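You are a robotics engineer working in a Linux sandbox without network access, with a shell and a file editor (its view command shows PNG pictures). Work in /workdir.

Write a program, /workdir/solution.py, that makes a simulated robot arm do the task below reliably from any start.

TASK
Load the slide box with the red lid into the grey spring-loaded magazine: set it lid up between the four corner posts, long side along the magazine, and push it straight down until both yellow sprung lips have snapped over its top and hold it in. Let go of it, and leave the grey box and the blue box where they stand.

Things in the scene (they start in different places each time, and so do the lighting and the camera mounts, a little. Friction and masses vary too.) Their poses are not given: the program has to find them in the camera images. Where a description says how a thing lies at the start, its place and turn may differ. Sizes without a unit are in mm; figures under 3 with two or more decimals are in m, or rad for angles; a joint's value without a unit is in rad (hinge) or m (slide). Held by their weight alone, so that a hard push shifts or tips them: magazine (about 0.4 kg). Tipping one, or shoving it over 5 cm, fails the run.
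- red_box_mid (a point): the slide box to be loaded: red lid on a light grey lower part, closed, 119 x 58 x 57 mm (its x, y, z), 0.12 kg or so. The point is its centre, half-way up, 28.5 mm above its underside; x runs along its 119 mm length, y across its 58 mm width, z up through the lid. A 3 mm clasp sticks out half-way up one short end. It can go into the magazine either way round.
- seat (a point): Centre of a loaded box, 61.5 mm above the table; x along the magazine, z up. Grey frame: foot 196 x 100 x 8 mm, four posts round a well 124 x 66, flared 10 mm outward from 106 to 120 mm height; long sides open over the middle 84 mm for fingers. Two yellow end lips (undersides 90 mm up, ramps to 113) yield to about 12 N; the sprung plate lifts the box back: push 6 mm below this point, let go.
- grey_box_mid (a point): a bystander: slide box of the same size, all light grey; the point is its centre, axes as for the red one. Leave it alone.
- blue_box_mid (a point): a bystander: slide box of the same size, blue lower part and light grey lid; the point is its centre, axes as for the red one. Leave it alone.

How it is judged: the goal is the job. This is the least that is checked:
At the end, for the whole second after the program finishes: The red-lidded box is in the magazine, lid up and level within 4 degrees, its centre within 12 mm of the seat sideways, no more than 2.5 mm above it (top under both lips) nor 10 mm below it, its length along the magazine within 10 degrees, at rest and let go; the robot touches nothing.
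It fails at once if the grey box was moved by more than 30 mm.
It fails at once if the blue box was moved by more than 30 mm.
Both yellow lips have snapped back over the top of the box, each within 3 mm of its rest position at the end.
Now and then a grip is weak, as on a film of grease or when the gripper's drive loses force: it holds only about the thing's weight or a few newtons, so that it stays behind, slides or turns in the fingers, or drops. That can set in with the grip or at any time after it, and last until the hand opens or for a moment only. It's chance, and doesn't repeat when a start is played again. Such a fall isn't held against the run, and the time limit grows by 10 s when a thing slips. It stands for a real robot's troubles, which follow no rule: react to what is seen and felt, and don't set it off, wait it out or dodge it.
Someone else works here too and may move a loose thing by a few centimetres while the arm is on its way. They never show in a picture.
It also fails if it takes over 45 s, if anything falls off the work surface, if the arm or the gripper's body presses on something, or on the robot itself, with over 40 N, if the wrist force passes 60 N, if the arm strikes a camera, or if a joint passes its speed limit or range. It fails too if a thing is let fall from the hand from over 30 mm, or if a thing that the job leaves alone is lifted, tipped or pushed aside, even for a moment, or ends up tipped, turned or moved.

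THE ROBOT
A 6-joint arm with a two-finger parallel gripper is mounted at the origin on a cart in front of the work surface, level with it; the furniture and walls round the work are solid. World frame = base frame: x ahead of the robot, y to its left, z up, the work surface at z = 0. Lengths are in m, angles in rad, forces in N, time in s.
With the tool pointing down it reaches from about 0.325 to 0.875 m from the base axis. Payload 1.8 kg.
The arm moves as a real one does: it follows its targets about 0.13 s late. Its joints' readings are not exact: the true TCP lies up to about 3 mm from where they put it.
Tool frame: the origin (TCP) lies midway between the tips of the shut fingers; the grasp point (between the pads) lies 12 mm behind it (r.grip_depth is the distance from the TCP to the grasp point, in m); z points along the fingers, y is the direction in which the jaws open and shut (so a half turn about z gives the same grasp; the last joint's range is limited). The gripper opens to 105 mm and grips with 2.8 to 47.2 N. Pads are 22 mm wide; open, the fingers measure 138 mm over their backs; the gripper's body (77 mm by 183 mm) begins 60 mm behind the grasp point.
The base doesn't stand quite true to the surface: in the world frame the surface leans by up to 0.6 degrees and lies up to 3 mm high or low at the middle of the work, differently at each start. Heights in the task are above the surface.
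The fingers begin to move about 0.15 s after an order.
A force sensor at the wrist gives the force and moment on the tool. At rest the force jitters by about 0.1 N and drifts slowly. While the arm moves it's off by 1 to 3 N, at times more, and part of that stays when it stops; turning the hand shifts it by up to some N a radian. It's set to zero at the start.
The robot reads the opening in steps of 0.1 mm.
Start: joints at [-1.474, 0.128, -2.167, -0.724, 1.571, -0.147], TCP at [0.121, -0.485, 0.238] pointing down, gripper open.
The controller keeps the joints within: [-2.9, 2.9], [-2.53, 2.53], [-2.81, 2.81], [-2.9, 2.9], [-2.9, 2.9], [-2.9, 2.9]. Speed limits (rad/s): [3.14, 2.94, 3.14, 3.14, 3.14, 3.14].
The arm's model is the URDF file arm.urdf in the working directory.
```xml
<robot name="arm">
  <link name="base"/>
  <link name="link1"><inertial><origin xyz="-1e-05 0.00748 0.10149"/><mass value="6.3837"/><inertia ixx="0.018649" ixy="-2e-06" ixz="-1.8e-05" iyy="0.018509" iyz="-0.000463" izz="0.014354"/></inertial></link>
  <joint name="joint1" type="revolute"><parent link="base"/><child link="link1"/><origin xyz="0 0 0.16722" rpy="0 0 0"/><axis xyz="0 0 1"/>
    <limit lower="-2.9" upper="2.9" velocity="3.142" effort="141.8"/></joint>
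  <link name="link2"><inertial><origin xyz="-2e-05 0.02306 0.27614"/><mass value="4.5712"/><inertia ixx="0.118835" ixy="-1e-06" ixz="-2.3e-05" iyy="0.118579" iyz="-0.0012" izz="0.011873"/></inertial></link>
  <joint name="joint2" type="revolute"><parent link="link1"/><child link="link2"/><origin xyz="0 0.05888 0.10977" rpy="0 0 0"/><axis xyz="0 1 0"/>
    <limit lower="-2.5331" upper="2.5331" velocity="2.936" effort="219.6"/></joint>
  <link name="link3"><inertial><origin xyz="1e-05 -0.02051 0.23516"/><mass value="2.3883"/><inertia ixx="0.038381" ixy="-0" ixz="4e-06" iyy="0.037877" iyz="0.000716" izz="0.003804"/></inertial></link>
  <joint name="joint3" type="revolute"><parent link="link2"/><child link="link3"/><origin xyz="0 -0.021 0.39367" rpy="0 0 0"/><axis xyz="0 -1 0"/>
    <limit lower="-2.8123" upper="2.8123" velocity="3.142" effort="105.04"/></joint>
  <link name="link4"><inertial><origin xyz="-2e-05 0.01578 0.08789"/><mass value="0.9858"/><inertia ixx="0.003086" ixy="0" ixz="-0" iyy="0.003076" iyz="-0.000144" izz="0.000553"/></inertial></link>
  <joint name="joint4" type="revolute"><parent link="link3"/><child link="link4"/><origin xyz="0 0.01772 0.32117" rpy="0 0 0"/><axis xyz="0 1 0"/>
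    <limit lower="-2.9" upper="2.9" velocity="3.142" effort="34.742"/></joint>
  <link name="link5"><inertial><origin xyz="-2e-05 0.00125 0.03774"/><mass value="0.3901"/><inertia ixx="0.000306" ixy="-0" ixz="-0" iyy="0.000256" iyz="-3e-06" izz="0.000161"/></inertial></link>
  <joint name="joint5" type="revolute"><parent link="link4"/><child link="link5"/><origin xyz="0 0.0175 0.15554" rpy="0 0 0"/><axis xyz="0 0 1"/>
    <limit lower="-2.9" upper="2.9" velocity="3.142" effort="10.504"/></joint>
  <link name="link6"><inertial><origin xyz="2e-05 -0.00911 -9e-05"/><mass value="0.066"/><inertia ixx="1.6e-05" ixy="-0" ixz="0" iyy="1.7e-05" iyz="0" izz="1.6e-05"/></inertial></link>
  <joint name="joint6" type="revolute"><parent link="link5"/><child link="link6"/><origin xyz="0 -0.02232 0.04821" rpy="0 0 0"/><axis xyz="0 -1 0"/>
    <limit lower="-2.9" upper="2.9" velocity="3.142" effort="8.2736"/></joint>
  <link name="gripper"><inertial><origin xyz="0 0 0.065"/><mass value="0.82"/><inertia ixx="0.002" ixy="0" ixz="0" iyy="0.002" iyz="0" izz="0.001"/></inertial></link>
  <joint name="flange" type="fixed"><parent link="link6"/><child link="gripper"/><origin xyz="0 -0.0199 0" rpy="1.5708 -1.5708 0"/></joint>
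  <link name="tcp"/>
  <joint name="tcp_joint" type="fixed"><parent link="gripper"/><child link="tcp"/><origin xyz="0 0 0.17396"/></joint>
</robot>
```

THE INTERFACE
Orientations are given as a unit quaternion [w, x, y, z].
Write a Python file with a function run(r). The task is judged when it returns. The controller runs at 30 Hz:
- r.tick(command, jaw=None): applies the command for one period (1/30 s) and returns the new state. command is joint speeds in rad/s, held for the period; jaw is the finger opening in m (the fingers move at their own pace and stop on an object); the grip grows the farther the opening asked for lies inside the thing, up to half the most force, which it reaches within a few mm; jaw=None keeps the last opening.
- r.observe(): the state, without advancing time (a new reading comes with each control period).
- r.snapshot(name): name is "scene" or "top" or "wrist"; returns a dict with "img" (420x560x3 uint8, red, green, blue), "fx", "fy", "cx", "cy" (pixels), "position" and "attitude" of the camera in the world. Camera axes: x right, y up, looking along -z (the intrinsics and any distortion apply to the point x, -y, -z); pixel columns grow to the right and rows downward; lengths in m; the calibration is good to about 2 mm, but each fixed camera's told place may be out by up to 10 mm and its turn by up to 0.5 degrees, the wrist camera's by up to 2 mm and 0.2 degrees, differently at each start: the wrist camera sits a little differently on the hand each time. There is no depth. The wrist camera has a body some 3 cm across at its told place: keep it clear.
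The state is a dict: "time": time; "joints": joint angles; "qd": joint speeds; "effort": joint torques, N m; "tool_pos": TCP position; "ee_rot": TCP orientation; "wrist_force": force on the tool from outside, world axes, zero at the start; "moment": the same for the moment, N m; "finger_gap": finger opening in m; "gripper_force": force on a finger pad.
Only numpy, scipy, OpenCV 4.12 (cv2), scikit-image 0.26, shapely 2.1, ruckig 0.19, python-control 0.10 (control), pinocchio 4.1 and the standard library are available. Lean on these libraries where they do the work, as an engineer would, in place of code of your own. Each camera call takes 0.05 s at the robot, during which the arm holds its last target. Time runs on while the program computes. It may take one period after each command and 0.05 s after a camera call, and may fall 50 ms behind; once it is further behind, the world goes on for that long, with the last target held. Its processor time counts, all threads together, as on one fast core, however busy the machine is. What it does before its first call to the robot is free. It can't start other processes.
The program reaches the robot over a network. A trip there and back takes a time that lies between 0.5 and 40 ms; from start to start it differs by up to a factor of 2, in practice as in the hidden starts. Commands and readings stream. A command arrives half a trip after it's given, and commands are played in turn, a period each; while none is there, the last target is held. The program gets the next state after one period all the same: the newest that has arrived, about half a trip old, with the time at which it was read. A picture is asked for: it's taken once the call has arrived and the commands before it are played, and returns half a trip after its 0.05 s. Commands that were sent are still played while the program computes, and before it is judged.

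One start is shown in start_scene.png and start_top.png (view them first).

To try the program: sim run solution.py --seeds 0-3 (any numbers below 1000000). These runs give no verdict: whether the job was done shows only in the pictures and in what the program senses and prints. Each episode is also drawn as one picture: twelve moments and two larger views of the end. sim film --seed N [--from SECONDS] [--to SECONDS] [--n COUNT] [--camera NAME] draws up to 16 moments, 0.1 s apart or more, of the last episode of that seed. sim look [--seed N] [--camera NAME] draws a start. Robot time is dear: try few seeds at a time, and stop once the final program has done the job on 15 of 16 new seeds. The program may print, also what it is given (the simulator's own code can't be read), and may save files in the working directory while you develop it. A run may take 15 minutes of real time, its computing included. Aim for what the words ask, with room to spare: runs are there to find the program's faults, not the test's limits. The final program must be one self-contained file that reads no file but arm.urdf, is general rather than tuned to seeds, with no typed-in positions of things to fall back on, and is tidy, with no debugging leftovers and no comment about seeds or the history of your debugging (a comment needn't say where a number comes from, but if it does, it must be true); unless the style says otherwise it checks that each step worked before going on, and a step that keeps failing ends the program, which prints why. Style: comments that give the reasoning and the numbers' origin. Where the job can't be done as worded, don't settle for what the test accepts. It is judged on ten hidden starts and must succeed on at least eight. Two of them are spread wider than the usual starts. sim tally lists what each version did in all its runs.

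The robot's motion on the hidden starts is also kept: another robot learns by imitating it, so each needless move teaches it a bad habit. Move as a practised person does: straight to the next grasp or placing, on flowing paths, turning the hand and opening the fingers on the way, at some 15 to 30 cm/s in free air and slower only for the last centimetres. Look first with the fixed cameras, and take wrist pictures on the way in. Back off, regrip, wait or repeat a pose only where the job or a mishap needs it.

View /workdir/start_scene.png

View /workdir/start_top.png

```bash
cd /workdir; ls -la; sim --help; sim run --help; sim look --help; sim film --help; nproc; python -V
```

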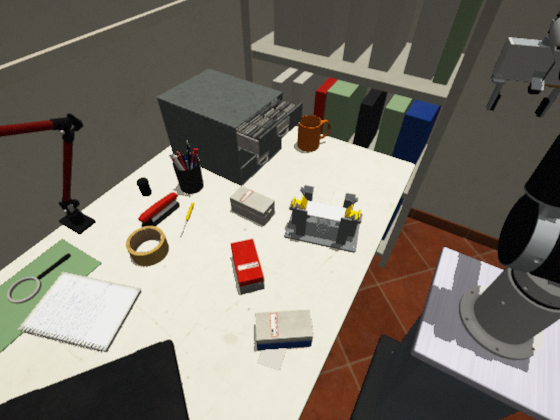

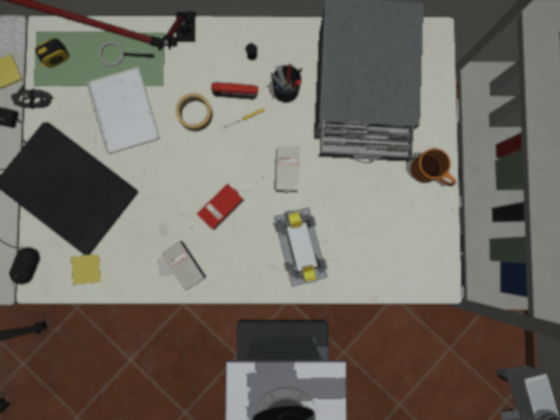

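```text
total 584
drwxr-xr-x  3 agent agent   4096 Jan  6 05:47 .
drwxr-xr-x 23 root  root    4096 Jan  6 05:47 ..
-rw-r--r--  1 agent agent   3051 Jan  1  1970 arm.urdf
drwxr-xr-x  2 agent agent   4096 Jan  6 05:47 pics
-rw-r--r--  1 agent agent 350217 Jan  1  1970 start_scene.png
-rw-r--r--  1 agent agent 228389 Jan  1  1970 start_top.png
usage: sim [-h] {run,look,film,tally} ...

positional arguments:
  {run,look,film,tally}

options:
  -h, --help            show this help message and exit
usage: sim run [-h] [--seeds SEEDS] [--film] program

positional arguments:
  program

options:
  -h, --help     show this help message and exit
  --seeds SEEDS
  --film
usage: sim look [-h] [--seed SEED] [--camera CAMERA]

options:
  -h, --help       show this help message and exit
  --seed SEED
  --camera CAMERA
usage: sim film [-h] [--seed SEED] [--from START] [--to STOP] [--n N]
                [--camera CAMERA]

options:
  -h, --help       show this help message and exit
  --seed SEED
  --from START
  --to STOP
  --n N
  --camera CAMERA
4
Python 3.13.15
```

```bash
cd /workdir; ls pics; for s in 0 1 2 3 4 5; do sim look --seed $s; done; sim look --seed 0 --camera wrist; ls pics; python -c "import matplotlib, PIL; print('ok')"
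```

```text
picture: /workdir/pics/look_1.png
picture: /workdir/pics/look_2.png
picture: /workdir/pics/look_3.png
picture: /workdir/pics/look_4.png
picture: /workdir/pics/look_5.png
picture: /workdir/pics/look_6.png
picture: /workdir/pics/look_7.png
look_1.png
look_2.png
look_3.png
look_4.png
look_5.png
look_6.png
look_7.png
ok
```

```bash
cd /workdir; python -c "
import cv2,numpy as np
ims=[cv2.imread(f'pics/look_{i}.png') for i in range(1,8)]
print([i.shape for i in ims])
"
```

View /workdir/pics/look_1.png

View /workdir/pics/look_7.png

```text
[(420, 560, 3), (420, 560, 3), (420, 560, 3), (420, 560, 3), (420, 560, 3), (420, 560, 3), (420, 560, 3)]
```

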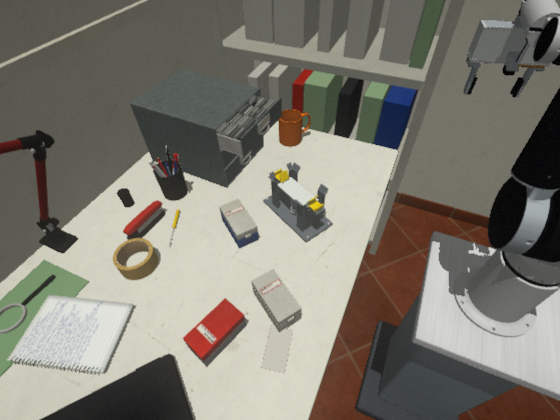

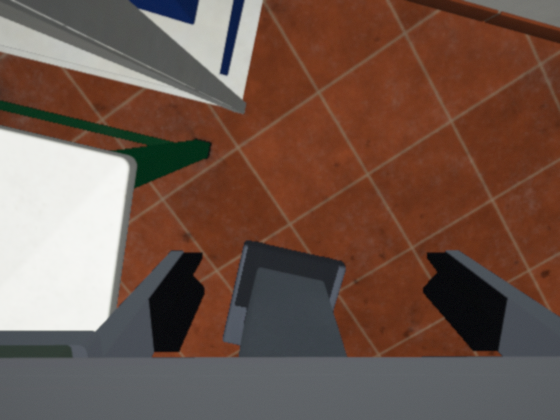

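```bash
cd /workdir; mkdir -p dev data; for s in $(seq 0 11); do p=$(sim look --seed $s --camera top | awk '{print $2}'); cp $p data/look_top_$s.png; done
python -c "
import cv2,numpy as np
ims=[cv2.imread(f'data/look_top_{i}.png') for i in range(12)]
cv2.imwrite('dev/m.png',np.vstack([np.hstack(ims[i*3:i*3+3]) for i in range(4)]))
"
cat > dev/cap.py <<'E'
import pickle,time,numpy as np
def run(r):
    s=r.observe(); print(s); print([a for a in dir(r) if not a.startswith('_')], r.grip_depth)
    d={}
    for n in ('top','scene','wrist'):
        d[n]=r.snapshot(n); print(n,{k:v for k,v in d[n].items() if k!='img'}, r.observe()['time'])
    d['state']=s
    pickle.dump(d,open('/workdir/data/cap_%d.pkl'%int(time.time()*1000),'wb'))
E
sim run dev/cap.py --seeds 0-1; ls data
```

View /workdir/dev/m.png

```text
seed 0: ran (1.5 s)
  peaks (forces smoothed over 0.04 s; joint_speed as a share of its limit): {'wrist_N': 0.01, 'joint_speed': 0.0}
  printed:
    {'time': 0.0, 'joints': array([-1.47370812,  0.12879592, -2.16787935, -0.72373754,  1.57080419,
           -0.14672407]), 'qd': array([ 0.00039399, -0.00035045, -0.00063374, -0.001616  , -0.00095856,
            0.00038747]), 'effort': array([-3.52841853e-02, -1.65900957e+01,  1.93101511e+01, -3.29915393e+00,
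           -8.50703425e-03,  1.44687938e-03]), 'tool_pos': array([ 0.12064931, -0.48464504,  0.2375931 ]), 'ee_rot': array([-7.78365968e-04,  7.87845943e-01, -6.15871434e-01, -7.35229248e-04]), 'wrist_force': array([0., 0., 0.]), 'moment': array([-8.53928778e-05, -1.20150507e-03,  7.26802913e-04]), 'gripper_force': 0.0, 'finger_gap': 0.105336}
    ['MotionError', 'grip_depth', 'observe', 'snapshot', 'tick'] 0.0115
    top {'fx': 520.9295592184683, 'fy': 520.9295592184683, 'cx': 278.22767815379865, 'cy': 206.91365207530396, 'position': array([0.47185415, 0.03676982, 1.39768437]), 'attitude': array([-0.70661472, -0.02481377,  0.0217707 ,  0.7068281 ])} 0.0583
    scene {'fx': 326.858811947066, 'fy': 326.858811947066, 'cx': 280.18593713404607, 'cy': 212.89694938809868, 'position': array([0.29284371, 0.50232315, 0.71854301]), 'attitude': array([-0.19089486, -0.07945958,  0.33666496,  0.91864141])} 0.125
    wrist {'fx': 346.2976865322604, 'fy': 346.2976865322604, 'cx': 279.2323938598581, 'cy': 212.78731013999902, 'position': array([ 0.15177462, -0.54590774,  0.39171188]), 'attitude': array([-0.12066412,  0.01504386, -0.123847  ,  0.98482271])} 0.1917
seed 1: ran (1.51 s)
  peaks (forces smoothed over 0.04 s; joint_speed as a share of its limit): {'wrist_N': 0.01, 'joint_speed': 0.0}
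  printed:
    {'time': 0.0, 'joints': array([-1.47370326,  0.12881104, -2.1678919 , -0.72374883,  1.57080318,
           -0.14669396]), 'qd': array([-0.00011896,  0.00021278, -0.00070285,  0.00025353,  0.00093868,
            0.00063712]), 'effort': array([ 1.44087329e-01, -1.67055953e+01,  1.26985936e+01, -3.29481419e+00,
            3.70798003e-03,  3.73598772e-03]), 'tool_pos': array([ 0.12065111, -0.48464094,  0.23758236]), 'ee_rot': array([-7.83937892e-04,  7.87838163e-01, -6.15881373e-01, -7.41256804e-04]), 'wrist_force': array([0., 0., 0.]), 'moment': array([0.01392613, 0.00928355, 0.00524752]), 'gripper_force': 0.0, 'finger_gap': 0.105336}
    ['MotionError', 'grip_depth', 'observe', 'snapshot', 'tick'] 0.0115
    top {'fx': 520.9295592184683, 'fy': 520.9295592184683, 'cx': 278.22767815379865, 'cy': 206.91365207530396, 'position': array([0.47792923, 0.03612819, 1.38773877]), 'attitude': array([-0.70023367, -0.01040253,  0.01334029,  0.71371327])} 0.0583
    scene {'fx': 326.858811947066, 'fy': 326.858811947066, 'cx': 280.18593713404607, 'cy': 212.89694938809868, 'position': array([0.31652226, 0.52625847, 0.713523  ]), 'attitude': array([-0.22700501, -0.08219342,  0.33531866,  0.91064503])} 0.1333
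    wrist {'fx': 346.2976865322604, 'fy': 346.2976865322604, 'cx': 279.2323938598581, 'cy': 212.78731013999902, 'position': array([ 0.15177049, -0.54591026,  0.39171012]), 'attitude': array([-0.12066091,  0.0150454 , -0.12384767,  0.984823  ])} 0.2
2 run
cap_1799214565469.pkl
cap_1799214565489.pkl
look_top_0.png
look_top_1.png
look_top_10.png
look_top_11.png
look_top_2.png
look_top_3.png
look_top_4.png
look_top_5.png
look_top_6.png
look_top_7.png
look_top_8.png
look_top_9.png
```

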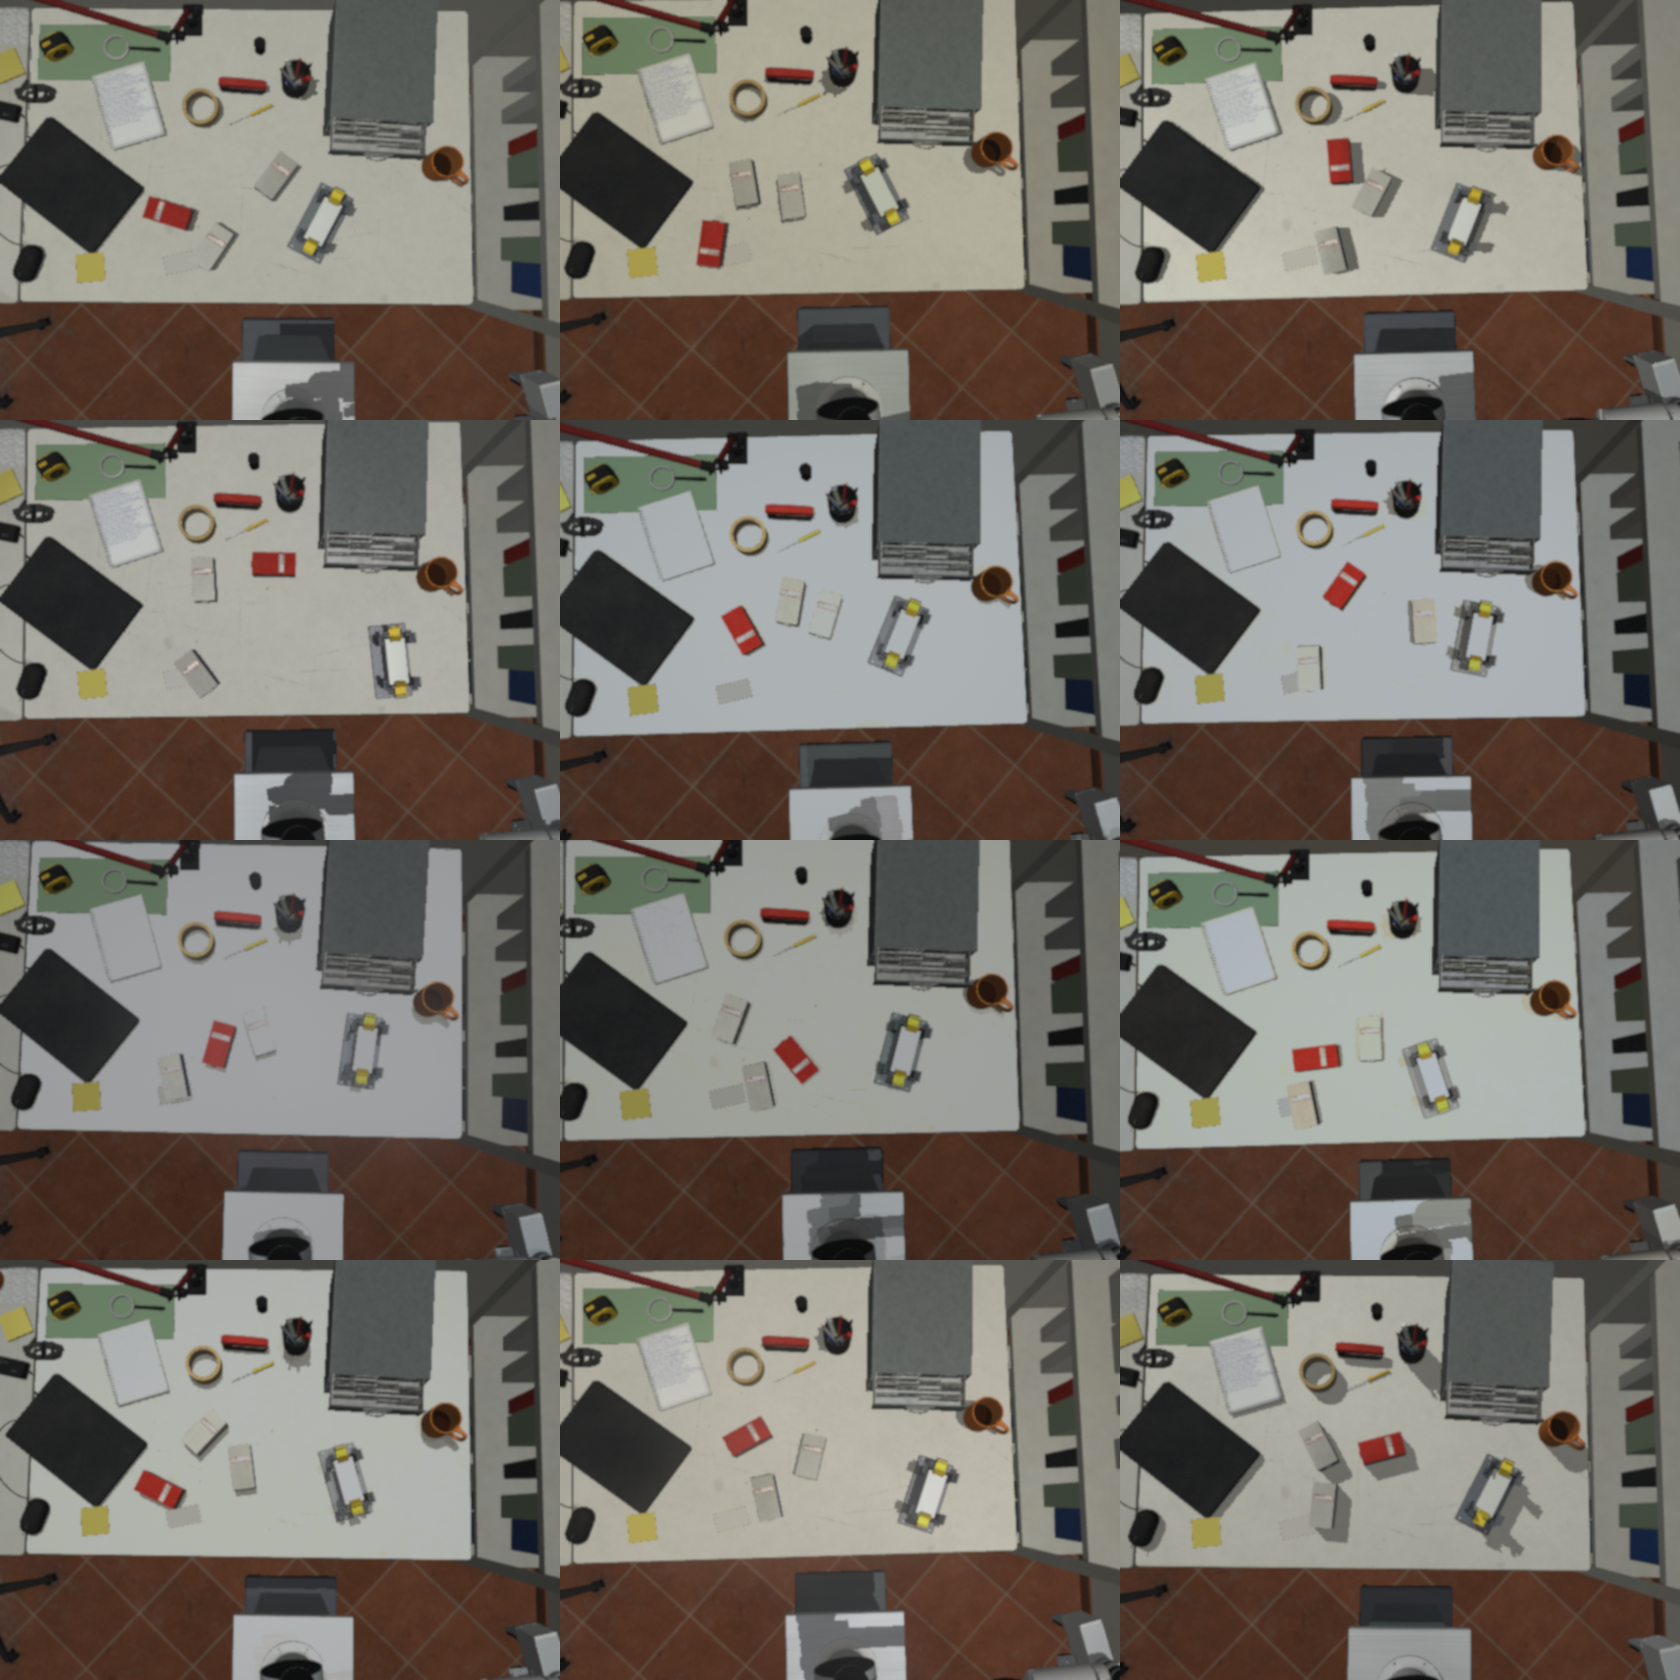

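```bash
cd /workdir; python -c "
import cv2,numpy as np,pickle,glob
import pinocchio as pin
from scipy.spatial.transform import Rotation as Ro
fs=sorted(glob.glob('data/cap_*'))
d=pickle.load(open(fs[0],'rb'))
a=d['scene']['img'][150:370,170:350,::-1]; b=d['top']['img'][140:280,130:370,::-1]
cv2.imwrite('dev/m.png',np.hstack([cv2.resize(a,None,fx=4,fy=4,interpolation=cv2.INTER_CUBIC),cv2.copyMakeBorder(cv2.resize(b,None,fx=4,fy=4,interpolation=cv2.INTER_CUBIC),0,320,0,0,0)]))
m=pin.buildModelFromUrdf('arm.urdf');D=m.createData();s=d['state']
pin.framesForwardKinematics(m,D,s['joints']);T=D.oMf[m.getFrameId('tcp')];print(T,s['tool_pos'])
w=d['wrist'];R=Ro.from_quat(w['attitude'],scalar_first=True).as_matrix()
print(T.rotation.T@(w['position']-T.translation));print(T.rotation.T@R)
"
```

View /workdir/dev/m.png

```text
  R =
      0.2414    -0.970426 -0.000196183
   -0.970423      -0.2414   0.00213297
 -0.00211724 -0.000324517    -0.999998
  p =   0.12065 -0.484645  0.237593
 [ 0.12064931 -0.48464504  0.2375931 ]
[ 0.06663811 -0.01546536 -0.1542552 ]
[[-8.55243190e-06  9.69393224e-01  2.45513295e-01]
 [ 9.99999998e-01  2.49359347e-05 -6.36230078e-05]
 [-6.77978161e-05  2.45513294e-01 -9.69393222e-01]]
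```

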